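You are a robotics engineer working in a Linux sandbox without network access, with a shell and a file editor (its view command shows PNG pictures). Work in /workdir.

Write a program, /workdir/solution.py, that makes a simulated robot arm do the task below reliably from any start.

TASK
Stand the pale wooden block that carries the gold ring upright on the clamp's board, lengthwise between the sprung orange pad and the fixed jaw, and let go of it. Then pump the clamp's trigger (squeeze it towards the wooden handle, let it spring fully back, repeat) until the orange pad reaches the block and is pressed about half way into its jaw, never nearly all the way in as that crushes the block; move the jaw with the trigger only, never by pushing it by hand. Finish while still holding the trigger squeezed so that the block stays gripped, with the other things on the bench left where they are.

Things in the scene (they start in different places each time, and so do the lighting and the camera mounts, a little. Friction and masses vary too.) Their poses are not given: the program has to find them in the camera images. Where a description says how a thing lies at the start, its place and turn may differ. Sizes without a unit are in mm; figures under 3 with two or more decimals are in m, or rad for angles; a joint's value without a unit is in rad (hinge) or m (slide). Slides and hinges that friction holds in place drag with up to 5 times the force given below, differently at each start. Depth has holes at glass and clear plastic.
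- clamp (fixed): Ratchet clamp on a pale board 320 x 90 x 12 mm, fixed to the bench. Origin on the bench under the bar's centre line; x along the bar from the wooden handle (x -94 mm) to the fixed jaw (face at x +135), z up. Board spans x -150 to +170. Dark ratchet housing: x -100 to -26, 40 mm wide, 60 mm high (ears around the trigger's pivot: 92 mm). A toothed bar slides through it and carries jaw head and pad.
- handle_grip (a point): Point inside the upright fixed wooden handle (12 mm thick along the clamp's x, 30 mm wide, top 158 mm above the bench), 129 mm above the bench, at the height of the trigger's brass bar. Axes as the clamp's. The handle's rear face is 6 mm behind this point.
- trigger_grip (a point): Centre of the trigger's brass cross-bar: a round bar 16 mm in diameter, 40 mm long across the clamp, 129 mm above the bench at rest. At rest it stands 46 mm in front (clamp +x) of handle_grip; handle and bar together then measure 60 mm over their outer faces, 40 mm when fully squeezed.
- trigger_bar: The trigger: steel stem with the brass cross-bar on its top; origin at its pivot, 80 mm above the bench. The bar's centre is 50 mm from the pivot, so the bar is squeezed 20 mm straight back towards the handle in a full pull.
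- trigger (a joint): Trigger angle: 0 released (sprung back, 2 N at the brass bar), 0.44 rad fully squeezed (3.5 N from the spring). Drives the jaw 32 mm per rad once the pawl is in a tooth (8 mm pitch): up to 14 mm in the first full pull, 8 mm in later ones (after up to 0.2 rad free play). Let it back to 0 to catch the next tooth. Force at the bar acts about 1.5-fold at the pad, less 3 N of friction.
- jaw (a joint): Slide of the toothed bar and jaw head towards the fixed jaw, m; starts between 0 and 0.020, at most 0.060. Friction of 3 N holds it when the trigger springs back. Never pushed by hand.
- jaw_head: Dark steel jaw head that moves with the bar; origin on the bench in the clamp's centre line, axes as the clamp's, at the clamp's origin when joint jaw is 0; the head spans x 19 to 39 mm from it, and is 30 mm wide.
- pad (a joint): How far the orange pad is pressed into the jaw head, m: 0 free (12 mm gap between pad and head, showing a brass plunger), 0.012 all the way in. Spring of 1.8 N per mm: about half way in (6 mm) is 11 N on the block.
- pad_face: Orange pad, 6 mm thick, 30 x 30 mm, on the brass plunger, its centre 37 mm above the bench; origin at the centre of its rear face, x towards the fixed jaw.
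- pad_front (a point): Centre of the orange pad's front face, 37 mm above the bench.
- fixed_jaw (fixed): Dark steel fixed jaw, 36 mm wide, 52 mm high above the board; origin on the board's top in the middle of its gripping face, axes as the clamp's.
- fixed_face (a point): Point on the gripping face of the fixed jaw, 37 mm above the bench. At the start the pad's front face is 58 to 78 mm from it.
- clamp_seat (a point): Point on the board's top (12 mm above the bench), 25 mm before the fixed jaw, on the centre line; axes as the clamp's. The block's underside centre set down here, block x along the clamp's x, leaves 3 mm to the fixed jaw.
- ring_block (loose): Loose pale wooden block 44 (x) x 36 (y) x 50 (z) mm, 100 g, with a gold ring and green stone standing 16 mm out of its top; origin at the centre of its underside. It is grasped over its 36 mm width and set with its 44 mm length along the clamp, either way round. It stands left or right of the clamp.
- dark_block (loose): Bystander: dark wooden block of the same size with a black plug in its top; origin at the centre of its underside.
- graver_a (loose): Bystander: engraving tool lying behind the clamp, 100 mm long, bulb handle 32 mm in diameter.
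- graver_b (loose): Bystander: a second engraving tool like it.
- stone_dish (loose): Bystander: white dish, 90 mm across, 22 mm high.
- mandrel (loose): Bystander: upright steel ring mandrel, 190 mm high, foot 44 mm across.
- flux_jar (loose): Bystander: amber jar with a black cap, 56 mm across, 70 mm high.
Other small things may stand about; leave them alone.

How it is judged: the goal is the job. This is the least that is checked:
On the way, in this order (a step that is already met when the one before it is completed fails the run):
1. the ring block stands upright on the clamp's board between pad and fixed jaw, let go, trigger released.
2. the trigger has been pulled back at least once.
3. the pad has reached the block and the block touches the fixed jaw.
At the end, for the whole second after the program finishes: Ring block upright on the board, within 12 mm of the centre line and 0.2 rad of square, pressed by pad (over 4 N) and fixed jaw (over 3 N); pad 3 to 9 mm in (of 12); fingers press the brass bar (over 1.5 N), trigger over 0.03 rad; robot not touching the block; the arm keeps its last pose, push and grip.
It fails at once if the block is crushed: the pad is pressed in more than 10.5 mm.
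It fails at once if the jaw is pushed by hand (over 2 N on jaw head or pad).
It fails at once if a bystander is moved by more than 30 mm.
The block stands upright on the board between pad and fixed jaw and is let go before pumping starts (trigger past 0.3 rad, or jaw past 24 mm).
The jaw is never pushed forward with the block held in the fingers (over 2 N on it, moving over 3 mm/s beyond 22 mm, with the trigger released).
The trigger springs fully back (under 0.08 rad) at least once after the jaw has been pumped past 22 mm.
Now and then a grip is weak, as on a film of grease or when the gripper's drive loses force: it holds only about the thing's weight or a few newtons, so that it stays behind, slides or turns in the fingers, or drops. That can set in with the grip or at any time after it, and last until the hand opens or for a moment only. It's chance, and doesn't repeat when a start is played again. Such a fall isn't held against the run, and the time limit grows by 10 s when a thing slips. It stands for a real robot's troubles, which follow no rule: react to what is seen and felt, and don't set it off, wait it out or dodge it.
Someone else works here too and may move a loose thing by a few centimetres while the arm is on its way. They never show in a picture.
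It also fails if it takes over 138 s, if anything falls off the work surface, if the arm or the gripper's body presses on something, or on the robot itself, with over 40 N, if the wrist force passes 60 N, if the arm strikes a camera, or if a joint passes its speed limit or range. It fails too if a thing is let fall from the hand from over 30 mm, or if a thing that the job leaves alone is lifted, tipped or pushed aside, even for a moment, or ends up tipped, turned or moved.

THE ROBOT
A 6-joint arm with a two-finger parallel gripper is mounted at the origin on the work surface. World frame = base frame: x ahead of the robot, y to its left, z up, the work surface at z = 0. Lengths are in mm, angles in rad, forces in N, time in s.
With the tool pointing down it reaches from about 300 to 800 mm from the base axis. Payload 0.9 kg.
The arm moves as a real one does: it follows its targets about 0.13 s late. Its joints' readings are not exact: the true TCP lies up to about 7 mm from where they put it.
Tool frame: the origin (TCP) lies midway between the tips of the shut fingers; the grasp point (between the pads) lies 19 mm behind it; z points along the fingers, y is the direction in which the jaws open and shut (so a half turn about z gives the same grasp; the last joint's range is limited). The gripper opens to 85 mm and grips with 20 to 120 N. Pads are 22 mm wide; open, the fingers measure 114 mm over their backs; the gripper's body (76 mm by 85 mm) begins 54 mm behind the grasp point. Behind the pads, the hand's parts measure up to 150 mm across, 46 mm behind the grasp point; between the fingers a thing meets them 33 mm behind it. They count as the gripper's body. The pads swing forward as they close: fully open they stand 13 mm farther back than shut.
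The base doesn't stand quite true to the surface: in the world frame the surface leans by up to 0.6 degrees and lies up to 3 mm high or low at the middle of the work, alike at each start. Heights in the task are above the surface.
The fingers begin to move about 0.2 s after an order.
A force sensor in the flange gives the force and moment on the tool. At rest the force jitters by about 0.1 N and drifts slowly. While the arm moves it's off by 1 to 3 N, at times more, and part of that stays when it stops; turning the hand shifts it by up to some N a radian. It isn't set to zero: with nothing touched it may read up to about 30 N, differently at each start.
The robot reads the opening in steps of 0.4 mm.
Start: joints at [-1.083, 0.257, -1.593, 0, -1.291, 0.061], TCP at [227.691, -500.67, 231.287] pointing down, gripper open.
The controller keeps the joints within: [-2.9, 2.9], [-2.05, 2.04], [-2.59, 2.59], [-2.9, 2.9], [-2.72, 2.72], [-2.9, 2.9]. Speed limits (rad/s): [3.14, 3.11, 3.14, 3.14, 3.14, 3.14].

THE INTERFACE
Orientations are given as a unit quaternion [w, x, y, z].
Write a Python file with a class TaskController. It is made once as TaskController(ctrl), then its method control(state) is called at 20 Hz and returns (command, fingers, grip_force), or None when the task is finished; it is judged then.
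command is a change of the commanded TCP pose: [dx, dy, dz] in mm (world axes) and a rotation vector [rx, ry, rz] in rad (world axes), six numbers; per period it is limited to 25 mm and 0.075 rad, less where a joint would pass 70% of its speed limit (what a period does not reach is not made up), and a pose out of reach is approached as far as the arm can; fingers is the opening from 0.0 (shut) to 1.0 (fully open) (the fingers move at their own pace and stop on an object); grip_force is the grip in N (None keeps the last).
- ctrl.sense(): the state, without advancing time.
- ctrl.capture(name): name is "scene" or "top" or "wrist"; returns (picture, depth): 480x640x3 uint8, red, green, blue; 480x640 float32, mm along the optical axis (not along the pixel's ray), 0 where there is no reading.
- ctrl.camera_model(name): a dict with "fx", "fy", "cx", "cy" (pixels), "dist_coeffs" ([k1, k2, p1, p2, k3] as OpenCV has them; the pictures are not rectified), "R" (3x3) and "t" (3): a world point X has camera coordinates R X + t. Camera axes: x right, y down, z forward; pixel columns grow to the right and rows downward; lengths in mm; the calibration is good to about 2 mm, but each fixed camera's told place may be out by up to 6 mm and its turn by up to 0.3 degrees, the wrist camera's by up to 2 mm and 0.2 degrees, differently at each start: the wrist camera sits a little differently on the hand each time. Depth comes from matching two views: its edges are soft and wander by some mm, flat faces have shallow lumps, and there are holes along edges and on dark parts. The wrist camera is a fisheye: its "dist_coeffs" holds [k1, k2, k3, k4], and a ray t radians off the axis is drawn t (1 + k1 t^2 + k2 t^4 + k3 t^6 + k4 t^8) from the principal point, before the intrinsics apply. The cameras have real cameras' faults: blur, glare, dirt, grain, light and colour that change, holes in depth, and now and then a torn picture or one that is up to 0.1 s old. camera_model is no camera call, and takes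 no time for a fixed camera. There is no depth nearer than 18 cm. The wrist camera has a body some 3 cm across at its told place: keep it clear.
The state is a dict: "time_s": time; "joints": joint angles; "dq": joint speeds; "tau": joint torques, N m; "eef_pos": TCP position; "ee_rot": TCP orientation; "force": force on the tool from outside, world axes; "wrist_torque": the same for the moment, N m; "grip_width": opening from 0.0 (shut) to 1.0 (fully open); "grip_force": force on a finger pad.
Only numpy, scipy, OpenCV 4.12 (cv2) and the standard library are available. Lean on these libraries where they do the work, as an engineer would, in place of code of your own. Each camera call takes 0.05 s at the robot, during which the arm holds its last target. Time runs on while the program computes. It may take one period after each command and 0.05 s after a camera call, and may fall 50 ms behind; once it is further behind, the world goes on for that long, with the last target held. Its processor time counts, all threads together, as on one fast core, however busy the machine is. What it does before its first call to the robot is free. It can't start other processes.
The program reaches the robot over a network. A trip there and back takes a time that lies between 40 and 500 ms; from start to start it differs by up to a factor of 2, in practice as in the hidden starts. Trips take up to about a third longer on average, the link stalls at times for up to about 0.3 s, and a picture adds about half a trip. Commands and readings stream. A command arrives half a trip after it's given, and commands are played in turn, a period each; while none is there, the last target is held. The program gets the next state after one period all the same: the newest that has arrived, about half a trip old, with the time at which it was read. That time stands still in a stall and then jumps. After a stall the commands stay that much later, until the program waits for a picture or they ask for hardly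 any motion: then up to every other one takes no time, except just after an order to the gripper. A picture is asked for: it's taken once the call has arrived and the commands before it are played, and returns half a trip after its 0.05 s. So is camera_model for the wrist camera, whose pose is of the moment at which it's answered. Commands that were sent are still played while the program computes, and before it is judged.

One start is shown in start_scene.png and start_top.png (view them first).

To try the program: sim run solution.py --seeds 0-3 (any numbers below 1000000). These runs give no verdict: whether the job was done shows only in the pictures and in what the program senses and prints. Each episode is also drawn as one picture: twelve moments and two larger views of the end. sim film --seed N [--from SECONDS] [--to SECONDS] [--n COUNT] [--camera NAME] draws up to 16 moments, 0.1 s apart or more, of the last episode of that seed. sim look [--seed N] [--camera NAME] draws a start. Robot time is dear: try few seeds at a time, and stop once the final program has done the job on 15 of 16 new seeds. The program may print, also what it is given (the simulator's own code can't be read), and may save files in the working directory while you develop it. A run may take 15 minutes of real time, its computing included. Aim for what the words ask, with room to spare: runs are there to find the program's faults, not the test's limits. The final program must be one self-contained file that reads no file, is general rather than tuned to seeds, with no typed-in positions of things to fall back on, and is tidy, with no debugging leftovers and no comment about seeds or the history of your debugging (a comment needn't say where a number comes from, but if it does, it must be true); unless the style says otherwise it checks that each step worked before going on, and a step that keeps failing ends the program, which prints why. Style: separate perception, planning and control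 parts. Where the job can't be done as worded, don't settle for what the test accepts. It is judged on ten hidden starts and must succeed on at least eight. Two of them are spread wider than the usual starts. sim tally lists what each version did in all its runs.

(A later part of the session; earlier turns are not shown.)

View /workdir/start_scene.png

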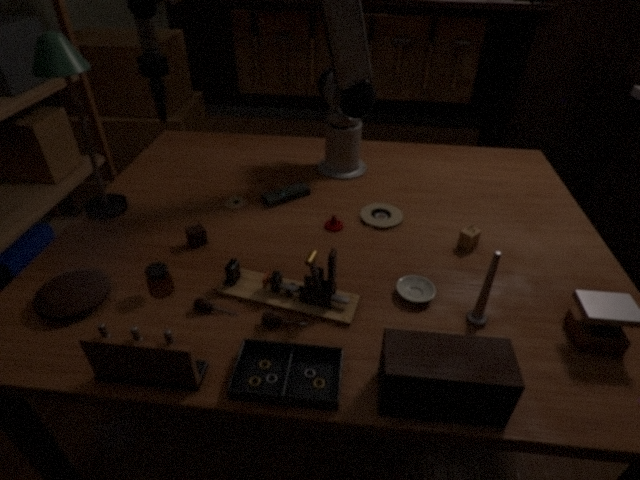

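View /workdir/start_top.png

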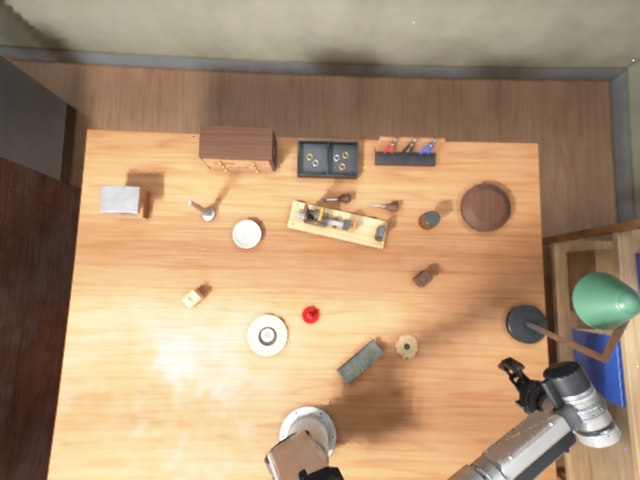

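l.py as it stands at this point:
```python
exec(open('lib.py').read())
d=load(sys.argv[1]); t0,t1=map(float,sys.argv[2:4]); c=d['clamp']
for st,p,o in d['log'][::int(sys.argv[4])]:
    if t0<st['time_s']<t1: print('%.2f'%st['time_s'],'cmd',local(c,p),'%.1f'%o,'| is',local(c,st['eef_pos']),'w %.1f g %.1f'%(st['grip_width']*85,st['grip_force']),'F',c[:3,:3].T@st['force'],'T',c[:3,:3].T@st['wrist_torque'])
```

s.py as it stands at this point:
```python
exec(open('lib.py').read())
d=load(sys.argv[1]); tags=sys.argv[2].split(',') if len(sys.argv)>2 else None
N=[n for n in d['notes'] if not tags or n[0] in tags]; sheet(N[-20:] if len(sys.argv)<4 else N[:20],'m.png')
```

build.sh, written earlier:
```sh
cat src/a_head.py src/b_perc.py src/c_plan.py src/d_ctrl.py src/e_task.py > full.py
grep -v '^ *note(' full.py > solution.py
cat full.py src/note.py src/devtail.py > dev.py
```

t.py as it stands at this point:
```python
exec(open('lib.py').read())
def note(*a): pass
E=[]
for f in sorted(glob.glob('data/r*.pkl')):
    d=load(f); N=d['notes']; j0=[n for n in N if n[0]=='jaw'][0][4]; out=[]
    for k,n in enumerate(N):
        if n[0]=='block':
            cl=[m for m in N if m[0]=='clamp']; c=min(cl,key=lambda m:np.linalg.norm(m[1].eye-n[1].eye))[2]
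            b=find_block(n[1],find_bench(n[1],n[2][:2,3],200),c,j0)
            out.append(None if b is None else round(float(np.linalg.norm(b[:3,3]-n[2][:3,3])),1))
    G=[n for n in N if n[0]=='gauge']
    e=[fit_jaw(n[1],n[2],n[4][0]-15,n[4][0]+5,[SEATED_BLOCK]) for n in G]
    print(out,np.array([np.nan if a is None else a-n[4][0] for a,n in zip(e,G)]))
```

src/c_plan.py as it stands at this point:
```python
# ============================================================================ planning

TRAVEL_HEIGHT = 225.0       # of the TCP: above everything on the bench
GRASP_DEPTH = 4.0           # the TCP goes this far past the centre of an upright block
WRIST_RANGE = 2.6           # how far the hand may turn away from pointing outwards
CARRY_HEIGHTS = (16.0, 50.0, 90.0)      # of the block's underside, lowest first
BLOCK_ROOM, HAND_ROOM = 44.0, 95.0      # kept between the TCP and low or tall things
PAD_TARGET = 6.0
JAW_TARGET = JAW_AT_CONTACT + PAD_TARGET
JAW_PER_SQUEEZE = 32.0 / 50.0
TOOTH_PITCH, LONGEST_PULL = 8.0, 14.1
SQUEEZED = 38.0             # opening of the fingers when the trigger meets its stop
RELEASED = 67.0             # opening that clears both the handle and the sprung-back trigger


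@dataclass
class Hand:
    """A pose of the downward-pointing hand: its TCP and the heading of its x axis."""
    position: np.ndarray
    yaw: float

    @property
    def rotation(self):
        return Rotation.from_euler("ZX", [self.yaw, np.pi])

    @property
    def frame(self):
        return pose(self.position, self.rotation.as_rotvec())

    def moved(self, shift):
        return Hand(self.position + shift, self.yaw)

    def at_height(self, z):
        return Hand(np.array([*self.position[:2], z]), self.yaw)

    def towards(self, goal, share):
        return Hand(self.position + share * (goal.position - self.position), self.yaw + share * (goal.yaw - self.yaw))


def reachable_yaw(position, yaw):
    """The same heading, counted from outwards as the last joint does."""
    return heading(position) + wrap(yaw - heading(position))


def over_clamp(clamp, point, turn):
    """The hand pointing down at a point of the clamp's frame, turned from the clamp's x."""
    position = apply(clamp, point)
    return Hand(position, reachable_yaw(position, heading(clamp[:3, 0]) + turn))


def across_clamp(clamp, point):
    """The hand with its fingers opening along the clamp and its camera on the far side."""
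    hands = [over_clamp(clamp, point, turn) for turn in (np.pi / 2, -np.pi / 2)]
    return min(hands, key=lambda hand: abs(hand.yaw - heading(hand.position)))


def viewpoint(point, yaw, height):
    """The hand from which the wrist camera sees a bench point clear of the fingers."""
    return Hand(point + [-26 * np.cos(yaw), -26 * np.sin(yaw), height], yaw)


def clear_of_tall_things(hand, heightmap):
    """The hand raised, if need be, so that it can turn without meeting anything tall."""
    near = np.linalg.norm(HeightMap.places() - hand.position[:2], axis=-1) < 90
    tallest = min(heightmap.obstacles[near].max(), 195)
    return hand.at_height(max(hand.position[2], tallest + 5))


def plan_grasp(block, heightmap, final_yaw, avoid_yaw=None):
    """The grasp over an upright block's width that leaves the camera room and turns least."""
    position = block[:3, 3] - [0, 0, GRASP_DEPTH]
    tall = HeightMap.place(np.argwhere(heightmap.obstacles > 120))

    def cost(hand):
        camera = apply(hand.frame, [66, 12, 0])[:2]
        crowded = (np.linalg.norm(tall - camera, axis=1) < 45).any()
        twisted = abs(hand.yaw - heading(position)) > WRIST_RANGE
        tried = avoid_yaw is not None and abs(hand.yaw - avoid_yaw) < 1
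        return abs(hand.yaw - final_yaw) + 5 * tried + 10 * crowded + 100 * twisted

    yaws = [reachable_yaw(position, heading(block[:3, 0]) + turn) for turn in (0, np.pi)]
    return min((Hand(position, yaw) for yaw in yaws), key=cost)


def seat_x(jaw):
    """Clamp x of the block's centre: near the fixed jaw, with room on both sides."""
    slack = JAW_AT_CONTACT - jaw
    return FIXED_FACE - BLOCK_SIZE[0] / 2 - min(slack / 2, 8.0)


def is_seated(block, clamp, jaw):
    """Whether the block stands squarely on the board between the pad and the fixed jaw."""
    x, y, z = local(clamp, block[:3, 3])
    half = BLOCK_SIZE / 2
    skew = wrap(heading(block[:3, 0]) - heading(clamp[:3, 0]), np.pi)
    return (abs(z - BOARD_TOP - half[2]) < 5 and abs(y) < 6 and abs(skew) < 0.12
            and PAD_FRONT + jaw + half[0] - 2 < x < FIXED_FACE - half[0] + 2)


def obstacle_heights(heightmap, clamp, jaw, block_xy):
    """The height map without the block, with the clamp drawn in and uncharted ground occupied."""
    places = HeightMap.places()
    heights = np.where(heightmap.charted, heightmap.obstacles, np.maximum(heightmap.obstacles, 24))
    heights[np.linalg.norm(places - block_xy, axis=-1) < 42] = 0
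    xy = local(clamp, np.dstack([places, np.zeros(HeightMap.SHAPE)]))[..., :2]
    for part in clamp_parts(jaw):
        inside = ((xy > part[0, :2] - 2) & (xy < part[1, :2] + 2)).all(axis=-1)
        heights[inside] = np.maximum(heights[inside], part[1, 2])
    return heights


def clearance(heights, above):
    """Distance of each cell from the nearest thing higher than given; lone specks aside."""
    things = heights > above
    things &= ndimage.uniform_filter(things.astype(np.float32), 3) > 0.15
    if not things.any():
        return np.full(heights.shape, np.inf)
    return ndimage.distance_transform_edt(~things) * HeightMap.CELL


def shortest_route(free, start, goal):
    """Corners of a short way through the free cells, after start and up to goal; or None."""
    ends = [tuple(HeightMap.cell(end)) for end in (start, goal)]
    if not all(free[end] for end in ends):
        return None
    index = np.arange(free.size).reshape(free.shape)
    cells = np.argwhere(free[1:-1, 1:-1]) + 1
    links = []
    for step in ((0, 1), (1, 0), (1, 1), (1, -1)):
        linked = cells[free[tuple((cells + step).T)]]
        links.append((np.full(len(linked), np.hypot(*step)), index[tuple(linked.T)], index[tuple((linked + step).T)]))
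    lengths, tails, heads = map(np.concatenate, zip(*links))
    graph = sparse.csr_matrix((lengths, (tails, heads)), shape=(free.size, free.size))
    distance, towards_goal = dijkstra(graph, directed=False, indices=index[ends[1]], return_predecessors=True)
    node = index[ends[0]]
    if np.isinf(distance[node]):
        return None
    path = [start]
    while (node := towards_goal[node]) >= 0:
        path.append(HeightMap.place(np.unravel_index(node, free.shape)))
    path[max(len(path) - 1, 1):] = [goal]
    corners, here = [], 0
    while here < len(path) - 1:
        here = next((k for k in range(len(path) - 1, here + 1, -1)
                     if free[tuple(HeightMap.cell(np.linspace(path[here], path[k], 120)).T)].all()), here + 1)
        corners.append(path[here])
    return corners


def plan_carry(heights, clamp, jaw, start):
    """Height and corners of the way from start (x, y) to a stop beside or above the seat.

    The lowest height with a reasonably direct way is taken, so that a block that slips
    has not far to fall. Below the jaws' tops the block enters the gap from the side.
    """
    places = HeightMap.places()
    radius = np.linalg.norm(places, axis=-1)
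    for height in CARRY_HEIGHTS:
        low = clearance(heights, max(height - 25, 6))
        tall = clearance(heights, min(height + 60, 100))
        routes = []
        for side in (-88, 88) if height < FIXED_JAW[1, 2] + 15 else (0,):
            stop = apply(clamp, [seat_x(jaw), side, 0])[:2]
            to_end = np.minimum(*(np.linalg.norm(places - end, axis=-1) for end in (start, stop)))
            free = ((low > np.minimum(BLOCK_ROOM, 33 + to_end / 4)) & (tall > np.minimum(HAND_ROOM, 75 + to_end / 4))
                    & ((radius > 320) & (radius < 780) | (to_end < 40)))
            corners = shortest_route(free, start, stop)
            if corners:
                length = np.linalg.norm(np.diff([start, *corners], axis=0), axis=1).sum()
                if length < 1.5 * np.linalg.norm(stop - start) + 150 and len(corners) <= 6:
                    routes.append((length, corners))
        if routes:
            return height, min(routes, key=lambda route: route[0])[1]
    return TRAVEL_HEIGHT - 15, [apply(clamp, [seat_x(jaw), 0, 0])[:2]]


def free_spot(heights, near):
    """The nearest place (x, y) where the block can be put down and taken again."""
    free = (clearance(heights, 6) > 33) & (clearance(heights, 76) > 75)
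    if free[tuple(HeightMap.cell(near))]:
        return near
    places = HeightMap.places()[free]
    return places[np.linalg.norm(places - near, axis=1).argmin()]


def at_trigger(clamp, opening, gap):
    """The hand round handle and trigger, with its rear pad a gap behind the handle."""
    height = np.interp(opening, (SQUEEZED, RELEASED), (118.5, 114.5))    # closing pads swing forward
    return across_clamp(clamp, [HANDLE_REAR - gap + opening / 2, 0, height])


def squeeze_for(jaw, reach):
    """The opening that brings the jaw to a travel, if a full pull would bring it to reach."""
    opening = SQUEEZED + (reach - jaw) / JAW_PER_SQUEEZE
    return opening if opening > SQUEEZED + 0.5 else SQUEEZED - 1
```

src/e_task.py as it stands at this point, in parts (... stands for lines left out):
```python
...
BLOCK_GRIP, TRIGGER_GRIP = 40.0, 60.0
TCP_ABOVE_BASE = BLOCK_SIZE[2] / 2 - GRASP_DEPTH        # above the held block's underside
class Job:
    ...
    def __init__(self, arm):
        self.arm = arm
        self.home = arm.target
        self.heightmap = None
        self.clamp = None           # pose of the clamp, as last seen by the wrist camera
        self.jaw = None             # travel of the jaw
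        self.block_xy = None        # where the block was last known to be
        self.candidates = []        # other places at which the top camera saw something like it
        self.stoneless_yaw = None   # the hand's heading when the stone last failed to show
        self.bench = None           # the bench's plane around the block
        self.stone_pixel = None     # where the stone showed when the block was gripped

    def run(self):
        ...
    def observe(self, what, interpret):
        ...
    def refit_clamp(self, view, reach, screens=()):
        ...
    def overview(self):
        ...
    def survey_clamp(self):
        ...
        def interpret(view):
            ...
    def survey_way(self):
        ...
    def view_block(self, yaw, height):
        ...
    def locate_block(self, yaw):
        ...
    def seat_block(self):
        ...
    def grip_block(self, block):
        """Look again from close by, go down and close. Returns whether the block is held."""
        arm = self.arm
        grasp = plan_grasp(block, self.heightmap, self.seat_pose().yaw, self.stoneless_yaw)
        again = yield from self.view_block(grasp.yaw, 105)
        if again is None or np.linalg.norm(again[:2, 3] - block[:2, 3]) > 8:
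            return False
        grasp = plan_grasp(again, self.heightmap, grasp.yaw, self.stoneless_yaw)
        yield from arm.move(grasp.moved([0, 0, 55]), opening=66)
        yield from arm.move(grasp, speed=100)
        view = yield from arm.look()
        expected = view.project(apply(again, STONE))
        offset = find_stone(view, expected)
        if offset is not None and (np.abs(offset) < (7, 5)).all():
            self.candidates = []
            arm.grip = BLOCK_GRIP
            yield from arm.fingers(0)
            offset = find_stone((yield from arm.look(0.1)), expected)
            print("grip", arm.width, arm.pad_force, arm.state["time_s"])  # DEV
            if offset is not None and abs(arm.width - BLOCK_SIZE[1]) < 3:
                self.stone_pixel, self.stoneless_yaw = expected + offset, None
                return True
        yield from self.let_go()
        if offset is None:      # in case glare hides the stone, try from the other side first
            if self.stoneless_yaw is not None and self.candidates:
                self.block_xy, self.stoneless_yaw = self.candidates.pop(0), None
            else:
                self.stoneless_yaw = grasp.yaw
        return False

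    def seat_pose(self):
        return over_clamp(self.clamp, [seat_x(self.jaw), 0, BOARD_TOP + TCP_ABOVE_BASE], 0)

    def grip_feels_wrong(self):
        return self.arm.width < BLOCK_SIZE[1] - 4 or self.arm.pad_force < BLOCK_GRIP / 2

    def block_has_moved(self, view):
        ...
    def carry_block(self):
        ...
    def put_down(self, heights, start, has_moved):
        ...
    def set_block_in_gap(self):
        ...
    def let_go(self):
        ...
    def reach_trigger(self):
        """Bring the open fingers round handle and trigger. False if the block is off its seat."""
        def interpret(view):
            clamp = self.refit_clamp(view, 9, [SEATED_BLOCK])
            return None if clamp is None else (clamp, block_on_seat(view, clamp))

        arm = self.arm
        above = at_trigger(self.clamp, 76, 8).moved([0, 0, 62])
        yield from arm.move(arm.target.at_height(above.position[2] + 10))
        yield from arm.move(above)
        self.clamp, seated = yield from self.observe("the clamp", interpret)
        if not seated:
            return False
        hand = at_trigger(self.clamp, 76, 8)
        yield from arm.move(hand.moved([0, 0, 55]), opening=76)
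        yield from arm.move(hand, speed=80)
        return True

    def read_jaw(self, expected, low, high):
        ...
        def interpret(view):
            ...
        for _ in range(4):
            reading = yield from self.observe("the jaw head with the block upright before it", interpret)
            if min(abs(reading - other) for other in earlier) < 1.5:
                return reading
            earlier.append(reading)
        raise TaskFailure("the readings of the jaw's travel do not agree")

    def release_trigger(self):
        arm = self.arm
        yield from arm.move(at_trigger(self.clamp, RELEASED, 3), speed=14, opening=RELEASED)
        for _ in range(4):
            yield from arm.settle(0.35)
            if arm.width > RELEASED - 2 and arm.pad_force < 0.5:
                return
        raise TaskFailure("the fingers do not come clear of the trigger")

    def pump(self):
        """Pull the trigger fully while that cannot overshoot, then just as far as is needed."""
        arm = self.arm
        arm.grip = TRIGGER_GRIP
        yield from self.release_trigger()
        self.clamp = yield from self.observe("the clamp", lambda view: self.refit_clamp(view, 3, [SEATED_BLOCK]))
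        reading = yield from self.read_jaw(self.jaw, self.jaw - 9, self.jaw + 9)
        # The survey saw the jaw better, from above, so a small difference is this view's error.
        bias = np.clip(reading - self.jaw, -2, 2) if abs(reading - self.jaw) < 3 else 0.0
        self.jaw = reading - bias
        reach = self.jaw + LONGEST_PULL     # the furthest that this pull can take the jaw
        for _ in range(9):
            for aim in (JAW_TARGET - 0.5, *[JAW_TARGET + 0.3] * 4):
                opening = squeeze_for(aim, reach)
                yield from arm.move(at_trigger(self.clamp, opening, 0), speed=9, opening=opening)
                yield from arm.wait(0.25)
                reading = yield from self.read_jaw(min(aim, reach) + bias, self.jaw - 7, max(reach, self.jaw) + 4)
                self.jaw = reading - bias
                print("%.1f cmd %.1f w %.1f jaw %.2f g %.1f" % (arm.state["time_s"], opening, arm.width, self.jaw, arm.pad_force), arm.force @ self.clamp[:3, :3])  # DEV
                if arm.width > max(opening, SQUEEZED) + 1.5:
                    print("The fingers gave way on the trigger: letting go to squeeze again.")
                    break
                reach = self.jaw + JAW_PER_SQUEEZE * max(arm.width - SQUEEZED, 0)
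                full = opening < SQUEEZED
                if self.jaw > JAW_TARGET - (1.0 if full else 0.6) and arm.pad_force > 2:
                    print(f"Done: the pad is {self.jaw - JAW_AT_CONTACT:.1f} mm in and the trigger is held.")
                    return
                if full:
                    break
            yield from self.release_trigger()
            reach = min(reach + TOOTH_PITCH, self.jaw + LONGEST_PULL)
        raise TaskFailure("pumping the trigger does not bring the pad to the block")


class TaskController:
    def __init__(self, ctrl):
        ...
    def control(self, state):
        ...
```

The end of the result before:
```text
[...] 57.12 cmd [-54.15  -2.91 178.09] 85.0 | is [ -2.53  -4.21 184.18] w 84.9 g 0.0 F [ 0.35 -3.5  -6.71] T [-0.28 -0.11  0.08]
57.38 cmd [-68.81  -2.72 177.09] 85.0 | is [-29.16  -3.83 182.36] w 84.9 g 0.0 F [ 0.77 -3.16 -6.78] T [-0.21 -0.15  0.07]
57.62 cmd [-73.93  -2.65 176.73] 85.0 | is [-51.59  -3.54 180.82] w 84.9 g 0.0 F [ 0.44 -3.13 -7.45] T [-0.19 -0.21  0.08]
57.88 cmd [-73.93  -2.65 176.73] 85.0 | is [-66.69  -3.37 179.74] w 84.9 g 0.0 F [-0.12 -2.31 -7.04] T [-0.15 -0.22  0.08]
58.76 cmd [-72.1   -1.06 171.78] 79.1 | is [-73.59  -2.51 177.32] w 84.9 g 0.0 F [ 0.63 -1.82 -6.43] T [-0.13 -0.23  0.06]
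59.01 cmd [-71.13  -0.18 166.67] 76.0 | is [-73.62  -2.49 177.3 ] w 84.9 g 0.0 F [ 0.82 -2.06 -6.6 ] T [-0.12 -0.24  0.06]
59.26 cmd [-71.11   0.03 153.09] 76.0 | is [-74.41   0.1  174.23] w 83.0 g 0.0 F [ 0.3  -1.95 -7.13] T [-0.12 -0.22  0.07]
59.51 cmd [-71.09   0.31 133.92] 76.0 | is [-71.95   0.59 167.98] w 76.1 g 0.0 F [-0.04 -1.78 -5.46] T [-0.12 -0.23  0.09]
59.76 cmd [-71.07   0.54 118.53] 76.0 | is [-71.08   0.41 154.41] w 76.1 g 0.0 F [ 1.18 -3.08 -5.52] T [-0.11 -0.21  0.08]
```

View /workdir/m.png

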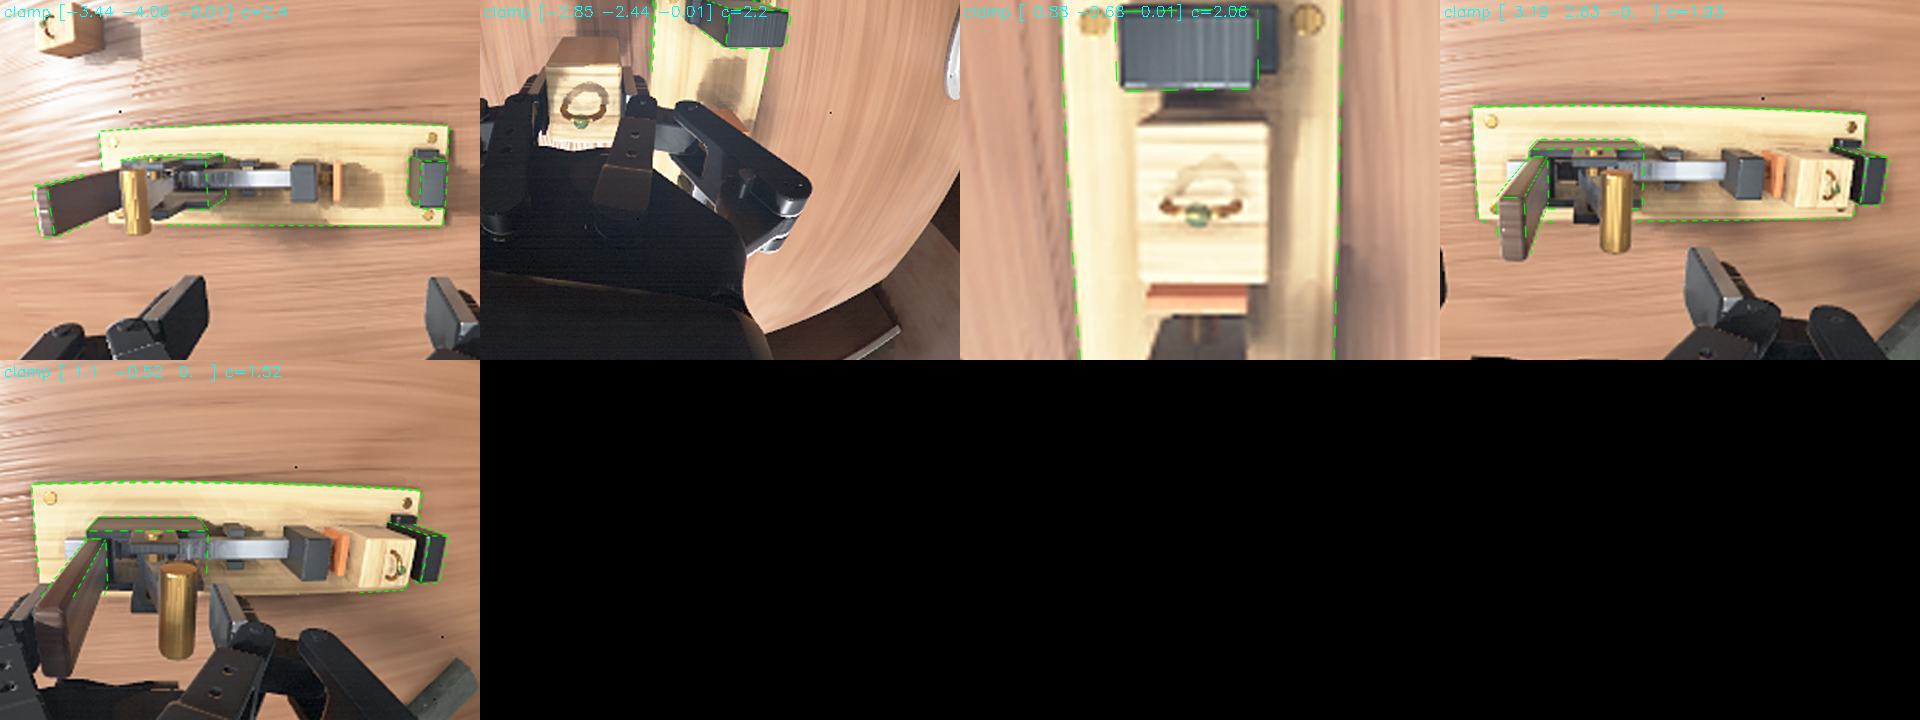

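```bash
cd /workdir; head -32 out.txt; f=$(ls -t data/r*.pkl | head -1); python3 l.py $f 61.5 80 6 | cut -c1-150; cat > t.py <<'E'
exec(open('lib.py').read())
for f in sorted(glob.glob('data/r*.pkl'))[1:]:
    d=load(f); c=[n for n in d['notes'] if n[0]=='gauge'][0][2]; L=[s for s,_,_ in d['log']]
    rel=[s for s in L if s['time_s']>L[-1]['time_s']-17 and s['grip_force']==0 and s['grip_width']*85>64]; F0=np.median([s['force']@c[:3,0] for s in rel])
    print(f[-14:],[(round(float(local(c,s['eef_pos'])[0]-s['grip_width']*42.5),1),round(float(s['force']@c[:3,0]-F0)),round(s['grip_force'])) for n,_,s,_ in d['caps'] if s['time_s']>35 and 36.8<s['grip_width']*85<38.2])
E
python3 t.py
```

```text
seed 109: ran (72.54 s, 1.57 s of it while the program computed)
  peaks (forces smoothed over 0.04 s; joint_speed as a share of its limit): {'wrist_N': 19.31, 'joint_speed': 0.38}
  printed:
       top [(-0.77, array([ 459.13, -331.23])), (-1.09, array([607.61, 229.58]))]
        clamp [-3.44 -4.06 -0.01] 2.4
        jaw 19.19 1.68
        block [-0.07  0.53  0.02 39.58 33.34 49.76] 1.47
        block [ 1.21  0.92 -0.01 39.48 31.52 49.68] 1.51
        stone [-0.5   0.26] 32.95
        stone [4.27 0.66] 34.5
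    grip 35.72985948477752 2.0273222029209137 18.9833
    route 16.0 [[600.0, 236.0], [570.0, 90.0], [528.0, -35.0]]
    The grip on the block gave way: putting it down to grip it again.
    19.8917 35.72985948477752 2.0281099900603294
        stone [-0.02 -0.  ] 33.97
        block [ 1.48  0.09 -0.   39.83 32.92 49.67] 1.53
        block [ 1.55  0.37  0.01 40.07 32.01 49.68] 1.5
        stone [-1.49  1.49] 34.97
        stone [4.06 1.66] 34.87
    grip 35.72985948477752 15.767368376255035 29.9083
    route 16.0 [[597.0, 236.0], [570.0, 90.0], [528.0, -35.0]]
    The grip on the block gave way: putting it down to grip it again.
    30.8167 35.72985948477752 15.768410861492157
        stone [0.1  0.04] 35.05
        block [ 1.85  0.09 -0.   39.76 32.6  49.78] 1.51
        block [ 1.23 -0.12 -0.01 39.49 33.37 49.74] 1.54
        stone [-1.1  1.3] 36.1
        stone [3.74 1.39] 36.62
    grip 35.345667447306795 41.31347894668579 40.4583
    route 16.0 [[594.0, 236.0], [574.0, 102.0], [528.0, -35.0]]
        stone [-0.01 -0.21] 37.78
        stone [-0.01 -0.02] 37.07
62.01 cmd [-70.56   0.61 114.17] 67.0 | is [-70.32   0.73 114.66] w 66.8 g 0.0 F [-0.34 -2.71 -6.47] T [-0.13 -0.22  0.1 ]
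62.87 cmd [-71.1    0.58 114.38] 65.5 | is [-70.32   0.72 114.66] w 66.8 g 0.0 F [-0.17 -2.68 -6.64] T [-0.11 -0.23  0.11]
63.17 cmd [-72.62   0.49 114.98] 61.4 | is [-70.32   0.72 114.66] w 66.8 g 0.0 F [-0.47 -2.51 -6.69] T [-0.12 -0.23  0.1 ]
63.47 cmd [-74.81   0.37 115.85] 55.3 | is [-70.35   0.73 114.67] w 65.3 g 1.3 F [-2.3  -3.56 -5.1 ] T [-0.21  0.28  0.15]
63.77 cmd [-77.25   0.24 116.82] 48.7 | is [-72.43   0.59 115.12] w 61.1 g 4.2 F [-9.28 -3.81 -0.39] T [-0.3   1.55  0.19]
64.07 cmd [-79.44   0.11 117.68] 42.6 | is [-75.42   0.64 116.34] w 54.9 g 10.0 F [-10.46  -6.64   3.98] T [-1.02  1.44  0.31]
64.37 cmd [-80.96   0.03 118.29] 38.5 | is [-78.75   0.65 117.56] w 48.4 g 14.3 F [-13.33  -6.19   2.87] T [-0.77  1.67  0.25]
64.66 cmd [-81.5   0.  118.5] 37.0 | is [-81.49   0.66 118.43] w 43.0 g 16.5 F [-11.58  -1.63  -6.54] T [-0.18  0.97  0.1 ]
64.97 cmd [-81.5   0.  118.5] 37.0 | is [-83.63   0.67 118.97] w 38.8 g 20.6 F [-18.05  -4.35  -4.26] T [-0.52  2.32  0.17]
65.27 cmd [-81.5   0.  118.5] 37.0 | is [-84.25   0.67 119.11] w 37.7 g 23.5 F [-18.08  -3.56  -4.82] T [-0.41  2.3   0.14]
66.12 cmd [-81.5   0.  118.5] 37.0 | is [-84.25   0.68 119.11] w 37.7 g 23.5 F [-18.03  -3.59  -4.8 ] T [-0.39  2.3   0.13]
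66.98 cmd [-80.64   0.   118.21] 39.1 | is [-84.25   0.68 119.11] w 37.7 g 23.5 F [-17.99  -3.38  -4.75] T [-0.39  2.31  0.13]
67.28 cmd [-77.72   0.   117.24] 46.4 | is [-84.25   0.67 119.1 ] w 37.7 g 23.5 F [-17.74  -3.44  -4.76] T [-0.39  2.31  0.12]
67.58 cmd [-73.89   0.   115.96] 56.0 | is [-83.35   0.65 118.96] w 39.6 g 3.3 F [ -2.59  -1.64 -10.45] T [-0.18  0.    0.04]
67.88 cmd [-70.72   0.   114.91] 63.9 | is [-79.56   0.68 118.  ] w 46.9 g 2.5 F [-3.79 -1.97 -6.97] T [-0.05  0.39  0.08]
68.18 cmd [-69.5   0.  114.5] 67.0 | is [-74.72   0.59 116.11] w 56.5 g 2.0 F [-2.82 -0.5  -4.35] T [0.1  0.38 0.06]
68.48 cmd [-69.5   0.  114.5] 67.0 | is [-70.82   0.38 114.4 ] w 64.2 g 1.2 F [-2.47 -0.13 -6.38] T [0.18 0.13 0.01]
69.13 cmd [-69.5   0.  114.5] 67.0 | is [-69.43  -0.13 114.01] w 66.8 g 2.6 F [ -5.19   1.51 -10.69] T [ 0.47  0.6  -0.02]
69.78 cmd [-69.5   0.  114.5] 67.0 | is [-69.43  -0.13 114.01] w 66.8 g 2.6 F [ -5.14   1.28 -10.57] T [ 0.47  0.6  -0.02]
70.42 cmd [-69.5   0.  114.5] 67.0 | is [-69.42  -0.13 114.01] w 66.8 g 2.6 F [ -5.11   1.49 -10.54] T [ 0.48  0.59 -0.03]
215571_780.pkl [(-100.2, 5, 17), (-100.2, 4, 17), (-100.2, 4, 17)]
215588_115.pkl [(-100.2, 2, 18), (-100.3, 4, 16), (-100.3, 4, 16), (-100.2, 3, 16)]
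215742_313.pkl [(-100.3, 3, 14), (-100.3, 2, 15)]
215752_190.pkl [(-99.7, 4, 14), (-99.7, 5, 14), (-99.7, 6, 14), (-99.7, 6, 14)]
215755_286.pkl [(-101.6, 3, 14), (-101.6, 3, 14), (-101.7, 4, 14), (-101.7, 4, 14)]
r215782_23.pkl [(-100.7, 7, 14), (-100.7, 4, 14), (-100.7, 5, 14)]
215842_489.pkl [(-101.1, 0, 16), (-101.1, -1, 16), (-101.1, 0, 16), (-101.1, 0, 16)]
215855_250.pkl [(-98.7, 9, 14), (-98.7, 7, 14), (-98.6, 6, 14), (-98.7, 7, 14)]
216229_305.pkl [(-99.6, 3, 13), (-99.6, 3, 13)]
216234_200.pkl [(-101.7, -1, 16), (-101.7, 0, 16), (-101.7, 0, 16), (-101.7, -2, 16)]
216346_411.pkl [(-100.0, 4, 15), (-100.0, 2, 15), (-100.0, 1, 15), (-100.0, 2, 15)]
216866_313.pkl [(-103.1, -17, 24), (-103.1, -18, 24)]
```

```bash
cd /workdir; python3 - <<'E'
def sub(f,a,b):
    s=open(f).read(); assert a in s,(f,a); open(f,'w').write(s.replace(a,b))
t='src/e_task.py'; c='src/c_plan.py'
sub(c,'''RELEASED = 67.0             # opening that clears both the handle and the sprung-back trigger
''','''SPRUNG_BACK = 60.0          # width over the handle and the released trigger
''')
s=open(c).read(); i,j=s.index("def at_trigger"),s.index("def squeeze_for")
s=s[:i]+'''def at_trigger(clamp, handle_rear, opening):
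    """The hand round handle and trigger: squeezing from the handle, or evenly clear of both."""
    height = np.interp(opening, (SQUEEZED, 67), (118.5, 114.5))     # closing pads swing forward
    return across_clamp(clamp, [handle_rear + min(opening, SPRUNG_BACK) / 2, 0, height])


'''+s[j:]
open(c,'w').write(s)
sub(c,"abs(y) < 6","abs(y) < 8")
sub(t,"at_trigger(self.clamp, 76, 8)","at_trigger(self.clamp, self.handle_rear, 78)")
sub(t,"opening=76)","opening=78)")
sub(t,"at_trigger(self.clamp, opening, 0)","at_trigger(self.clamp, self.handle_rear, opening)")
sub(t,"        self.block_xy = None  ","        self.handle_rear = HANDLE_REAR      # clamp x of the handle's rear face, corrected by feel\n        self.block_xy = None  ")
s=open(t).read(); i,j=s.index("    def release_trigger"),s.index("    def pump")
s=s[:i]+'''    def release_trigger(self):
        """Open until neither pad touches anything, so that the trigger has sprung fully back."""
        arm = self.arm
        for room in (8, 12, 16, 20):
            opening = SPRUNG_BACK + room
            yield from arm.move(at_trigger(self.clamp, self.handle_rear, opening), speed=14, opening=opening)
            yield from arm.settle(0.35)
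            if arm.width > opening - 3 and arm.pad_force < 0.5:
                return
        raise TaskFailure("the fingers do not come clear of the trigger")

    def squeeze_trigger(self, opening):
        """Close the fingers, moving the hand so that the rear pad stays on the handle."""
        arm = self.arm
        for width in (SPRUNG_BACK + 1, opening) if arm.opening > SPRUNG_BACK else (opening,):
            yield from arm.move(at_trigger(self.clamp, self.handle_rear, width), speed=9, opening=width)
        yield from arm.wait(0.25)

'''+s[j:]
s=s.replace('''                yield from arm.move(at_trigger(self.clamp, self.handle_rear, opening), speed=9, opening=opening)
                yield from arm.wait(0.25)
''','''                yield from self.squeeze_trigger(opening)
''')
s=s.replace('''                if full:
                    break
''','''                if full:        # both pads are pressed home, which tells where the handle is
                    self.handle_rear = local(self.clamp, arm.tool[:3, 3])[0] - arm.width / 2
                    break
''')
s=s.replace('''            arm.grip = BLOCK_GRIP
            yield from arm.fingers(0)
''','''            yield from self.close_on_block()
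''')
s=s.replace('''    def seat_pose(self):''','''    def close_on_block(self):
        arm = self.arm
        arm.grip = BLOCK_GRIP
        yield from arm.fingers(0)
        for _ in range(2):
            if arm.pad_force > BLOCK_GRIP / 2:
                return
            print("The grip on the block feels weak: opening and closing again.")
            yield from arm.fingers(66)
            yield from arm.fingers(0)

    def seat_pose(self):''')
open(t,'w').write(s)
E
sh build.sh; sim run dev.py --seeds 109 > out.txt;  sim run dev.py --seeds 105 >> out.txt; grep -v -e '^        [cbgs]' out.txt
```

```text
seed 109: ran (59.88 s, 1.64 s of it while the program computed)
  peaks (forces smoothed over 0.04 s; joint_speed as a share of its limit): {'wrist_N': 29.11, 'joint_speed': 0.38}
  printed:
       top [(-0.77, array([ 459.13, -331.23])), (-1.09, array([607.61, 229.58]))]
        jaw 19.44 1.66
    grip 35.345667447306795 41.5715628862381 18.4917
    route 16.0 [[600.0, 236.0], [570.0, 90.0], [528.0, -35.0]]
    touch 1.3067215460821018 0.0 [-5.64  2.34  9.31] 42.14788019657135
    seated [105.21  -2.92  36.73] 105.721875 32.15
    44.6 cmd 37.0 w 37.7 jaw 26.02 g 25.0 [-22.86  -6.65  -1.51]
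    49.8 cmd 37.0 w 37.3 jaw 34.13 g 20.2 [-11.46  -0.09 -14.42]
    54.8 cmd 42.1 w 42.6 jaw 38.98 g 23.2 [-15.21  -0.72 -13.98]
    57.0 cmd 40.6 w 41.1 jaw 39.22 g 23.6 [-14.35   0.92 -18.03]
    58.4 cmd 39.4 w 40.0 jaw 39.56 g 23.9 [-13.9    0.26 -16.56]
    Done: the pad is 5.6 mm in and the trigger is held.
    saved data/r216993_313.pkl
seed 109 drawn, picture: /workdir/pics/film_28_109.png
1 run
seed 105: ran (69.55 s, 2.17 s of it while the program computed)
  peaks (forces smoothed over 0.04 s; joint_speed as a share of its limit): {'wrist_N': 22.04, 'joint_speed': 0.33}; upsets: ['ring_block was moved 29 mm at 12.5 s']
  printed:
       top [(-0.94, array([455.45, 360.02])), (-1.12, array([ 463.47, -415.12]))]
        jaw 13.85 1.89
    grip 35.345667447306795 41.23558044433594 20.75
    route 16.0 [[476.0, -402.0], [530.0, -42.0]]
    touch 2.0293879275989184 0.0 [ 3.14  1.64 16.33] 41.50346517562866
    seated [105.85  -3.08  37.  ] 105.0 35.4917
    49.2 cmd 37.0 w 37.7 jaw 18.69 g 21.8 [-14.91  -4.74  16.12]
    54.9 cmd 37.0 w 37.3 jaw 26.69 g 17.6 [-6.26 -2.5   8.14]
    60.8 cmd 37.0 w 37.3 jaw 34.63 g 19.2 [-11.45  -4.62   9.68]
    66.3 cmd 42.9 w 43.4 jaw 38.48 g 20.2 [-8.7  -3.51 13.29]
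    67.9 cmd 40.6 w 41.1 jaw 39.63 g 21.1 [-8.28 -3.17 10.62]
    Done: the pad is 5.6 mm in and the trigger is held.
    saved data/r217084_260.pkl
seed 105 drawn, picture: /workdir/pics/film_29_105.png
1 run
```

```bash
cd /workdir; python3 l.py data/r216993_313.pkl 41 61 6 | cut -c1-150;  python3 s.py data/r216993_313.pkl gauge; cat > t.py <<'E'
exec(open('lib.py').read())
def note(*a): pass
for f in ['data/r216993_313.pkl','data/r217084_260.pkl']:
    d=load(f); G=[n for n in d['notes'] if n[0]=='gauge']; c=G[0][2]
    for n in G:
        r=fit_clamp(n[1],c,n[4][0],3,[SEATED_BLOCK]); print(n[1].opening.__round__(1),n[4][0],local(c,r[:3,3]))
im=[cv2.resize(n[1].picture[190:330,240:480,::-1],None,fx=4,fy=4,interpolation=2) for n in [g for g in load('data/r216993_313.pkl')['notes'] if g[0]=='gauge'][-4:]]
cv2.imwrite('m.png',np.vstack([np.hstack(im[:2]),np.hstack(im[2:])]))
E
python3 t.py
```

View /workdir/m.png

```text
41.05 cmd [-74.47   0.   116.56] 51.7 | is [-72.98   0.29 115.01] w 59.9 g 10.0 F [-18.63  -8.81  11.11] T [-1.2   3.45  0.38]
41.31 cmd [-77.03  -0.   117.27] 46.3 | is [-74.4    0.29 115.66] w 56.9 g 13.0 F [-18.86 -10.55  12.02] T [-1.33  3.01  0.39]
41.65 cmd [-79.34   0.   117.9 ] 41.5 | is [-77.07   0.32 116.76] w 51.5 g 16.6 F [-23.32 -13.18  12.85] T [-1.83  3.81  0.48]
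41.95 cmd [-80.93  -0.   118.34] 38.2 | is [-77.85   0.27 117.03] w 50.3 g 11.5 F [-15.39  -7.8    5.11] T [-0.97  2.4   0.34]
42.25 cmd [-81.5   0.  118.5] 37.0 | is [-80.37   0.28 117.98] w 45.0 g 19.5 F [-16.72  -5.32  -0.38] T [-0.75  1.92  0.24]
42.55 cmd [-81.5   0.  118.5] 37.0 | is [-82.57   0.29 118.63] w 40.7 g 20.1 F [-19.08  -5.58  -2.79] T [-0.76  2.35  0.2 ]
42.85 cmd [-81.5   0.  118.5] 37.0 | is [-83.9    0.31 118.94] w 38.0 g 21.5 F [-22.23  -6.43  -1.6 ] T [-0.98  2.99  0.2 ]
43.92 cmd [-81.5   0.  118.5] 37.0 | is [-84.12   0.3  118.99] w 37.7 g 25.0 F [-23.05  -6.27  -1.76] T [-0.97  3.1   0.2 ]
44.78 cmd [-80.45   0.   118.01] 40.8 | is [-84.12   0.31 119.  ] w 37.7 g 25.0 F [-22.91  -6.4   -1.7 ] T [-0.97  3.12  0.21]
45.08 cmd [-77.22   0.   116.5 ] 52.5 | is [-84.12   0.31 119.  ] w 37.7 g 25.0 F [-22.86  -6.4   -1.67] T [-0.96  3.13  0.2 ]
45.38 cmd [-73.99   0.   114.99] 64.2 | is [-82.3    0.35 118.62] w 41.5 g 2.9 F [-4.63 -2.96 -9.05] T [-0.36  0.25  0.12]
45.68 cmd [-72.94   0.   114.5 ] 68.0 | is [-76.38   0.2  116.83] w 53.0 g 0.6 F [-0.35 -1.2  -6.48] T [-0.02 -0.06  0.04]
45.98 cmd [-72.94   0.   114.5 ] 68.0 | is [-72.81   0.04 115.13] w 64.5 g 0.0 F [ 0.1  -2.19 -6.64] T [-0.13 -0.24  0.08]
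46.62 cmd [-73.08   0.   115.37] 60.7 | is [-72.56   0.14 114.88] w 68.0 g 0.0 F [ 0.06 -2.46 -7.15] T [-0.12 -0.25  0.08]
46.92 cmd [-74.19   0.   115.67] 58.4 | is [-72.56   0.15 114.89] w 66.8 g 0.0 F [ 0.16 -2.39 -7.33] T [-0.11 -0.25  0.08]
47.23 cmd [-76.2    0.   116.23] 54.2 | is [-72.58   0.14 114.89] w 60.7 g 0.7 F [-0.98 -2.82 -5.85] T [-0.2   0.04  0.09]
47.52 cmd [-78.69  -0.   116.91] 49.0 | is [-73.63   0.1  115.4 ] w 58.4 g 8.5 F [-7.87 -4.31  0.23] T [-0.53  1.08  0.24]
47.83 cmd [-81.19   0.   117.6 ] 43.8 | is [-75.78   0.1  116.31] w 54.2 g 9.1 F [-8.82 -3.39 -4.29] T [-0.47  1.05  0.24]
48.12 cmd [-83.19   0.   118.15] 39.6 | is [-78.27   0.08 117.31] w 48.8 g 18.8 F [-9.57 -1.93 -6.46] T [-0.15  0.36  0.17]
48.42 cmd [-84.3    0.   118.46] 37.3 | is [-80.87   0.08 118.22] w 43.8 g 18.1 F [-11.07  -0.19 -12.86] T [0.07 0.74 0.12]
48.73 cmd [-84.44   0.   118.5 ] 37.0 | is [-82.91   0.07 118.84] w 39.6 g 17.4 F [-11.74  -0.43 -13.91] T [0.09 0.97 0.12]
49.02 cmd [-84.44   0.   118.5 ] 37.0 | is [-84.01   0.07 119.08] w 37.7 g 17.1 F [-11.82  -0.57 -14.52] T [0.02 1.15 0.12]
49.88 cmd [-84.11   0.   118.39] 37.9 | is [-84.07   0.07 119.1 ] w 37.3 g 20.2 F [-11.48  -0.13 -14.56] T [0.15 1.06 0.11]
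50.18 cmd [-81.69   0.   117.56] 44.3 | is [-84.07   0.06 119.1 ] w 37.3 g 20.2 F [-11.49  -0.02 -14.38] T [0.14 1.06 0.09]
50.48 cmd [-77.92   0.   116.28] 54.2 | is [-83.83  -0.01 119.1 ] w 38.0 g 5.3 F [ 2.63  0.08 -9.39] T [ 0.27 -0.83  0.09]
50.78 cmd [-74.43   0.   115.09] 63.5 | is [-80.74   0.28 119.12] w 45.0 g 0.9 F [ 0.61 -1.45 -8.32] T [-0.21 -0.46  0.05]
51.08 cmd [-72.74  -0.   114.51] 67.9 | is [-76.53   0.22 116.85] w 54.6 g 0.7 F [ 0.63 -2.79 -6.99] T [-0.1  -0.36  0.1 ]
51.38 cmd [-72.71  -0.   114.5 ] 68.0 | is [-73.58   0.14 115.07] w 63.8 g 0.0 F [ 0.04 -2.21 -6.48] T [-0.14 -0.23  0.08]
52.02 cmd [-72.73   0.   115.33] 61.0 | is [-72.37  -0.06 114.36] w 68.0 g 0.0 F [-0.12 -2.18 -6.88] T [-0.13 -0.24  0.07]
52.33 cmd [-73.66   0.   115.61] 59.0 | is [-72.43   0.08 114.88] w 68.0 g 0.0 F [ 0.53 -2.51 -6.65] T [-0.11 -0.24  0.08]
52.62 cmd [-75.72   0.   116.2 ] 54.6 | is [-72.53   0.28 115.58] w 61.1 g 0.0 F [ 0.1  -2.03 -6.8 ] T [-0.12 -0.25  0.06]
52.92 cmd [-78.23   0.   116.94] 49.3 | is [-73.32   0.28 115.99] w 58.8 g 9.9 F [-10.22  -6.57  -0.18] T [-0.79  1.44  0.29]
53.23 cmd [-80.42   0.   117.57] 44.7 | is [-75.55   0.26 116.95] w 54.6 g 10.5 F [-10.57  -5.11  -2.23] T [-0.74  1.45  0.26]
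53.52 cmd [-81.57   0.   117.91] 42.3 | is [-78.08   0.25 117.97] w 49.2 g 20.5 F [-12.79  -2.25  -6.64] T [-0.32  0.86  0.17]
53.83 cmd [-81.65   0.   117.93] 42.1 | is [-80.29   0.27 118.72] w 45.0 g 22.8 F [-13.81  -1.22 -10.84] T [-0.2   1.    0.11]
54.12 cmd [-81.65   0.   117.93] 42.1 | is [-81.37   0.28 119.04] w 42.6 g 22.8 F [-14.77  -0.18 -14.28] T [-0.05  1.01  0.05]
54.98 cmd [-82.42   0.   118.14] 40.6 | is [-81.44   0.28 119.06] w 42.6 g 23.2 F [-15.41  -0.82 -14.09] T [-0.1   1.12  0.05]
55.28 cmd [-82.42   0.   118.14] 40.6 | is [-81.44   0.28 119.06] w 42.6 g 22.9 F [-14.8   -0.56 -14.09] T [-0.08  1.02  0.07]
55.58 cmd [-82.42   0.   118.14] 40.6 | is [-82.22   0.27 119.29] w 41.1 g 23.6 F [-14.13   0.63 -18.18] T [0.16 0.87 0.03]
56.43 cmd [-82.42   0.   118.14] 40.6 | is [-82.22   0.28 119.3 ] w 41.1 g 23.6 F [-14.14   0.81 -18.23] T [0.17 0.87 0.04]
57.29 cmd [-83.    0.  118.3] 39.4 | is [-82.22   0.28 119.3 ] w 41.1 g 23.6 F [-14.32   0.81 -18.08] T [0.17 0.88 0.04]
57.59 cmd [-83.    0.  118.3] 39.4 | is [-82.32   0.27 119.31] w 40.7 g 23.4 F [-13.74   0.38 -17.05] T [0.11 0.81 0.07]
68.0 18.798 [ 0.02 -0.02  0.  ]
37.7 25.177 [-0.28 -0.09  0.  ]
37.7 25.379 [-0.35 -0.12  0.  ]
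37.3 33.484 [-0.07  0.03  0.  ]
42.6 38.333 [-0.05 -0.12 -0.  ]
41.1 38.06 [-0.05 -0.06  0.  ]
41.1 38.573 [-0.11  0.01  0.  ]
40.0 38.91 [-0.07 -0.03 -0.  ]
68.0 12.892 [ 0.01 -0.05 -0.  ]
37.7 17.881 [-0.21 -0.16 -0.  ]
37.7 17.735 [-0.17 -0.17 -0.  ]
37.3 25.733 [-0.28 -0.17  0.  ]
37.3 33.674 [-0.04 -0.16 -0.  ]
43.4 37.518 [ 0.14 -0.11  0.  ]
41.1 38.668 [ 0.04 -0.09  0.  ]
```

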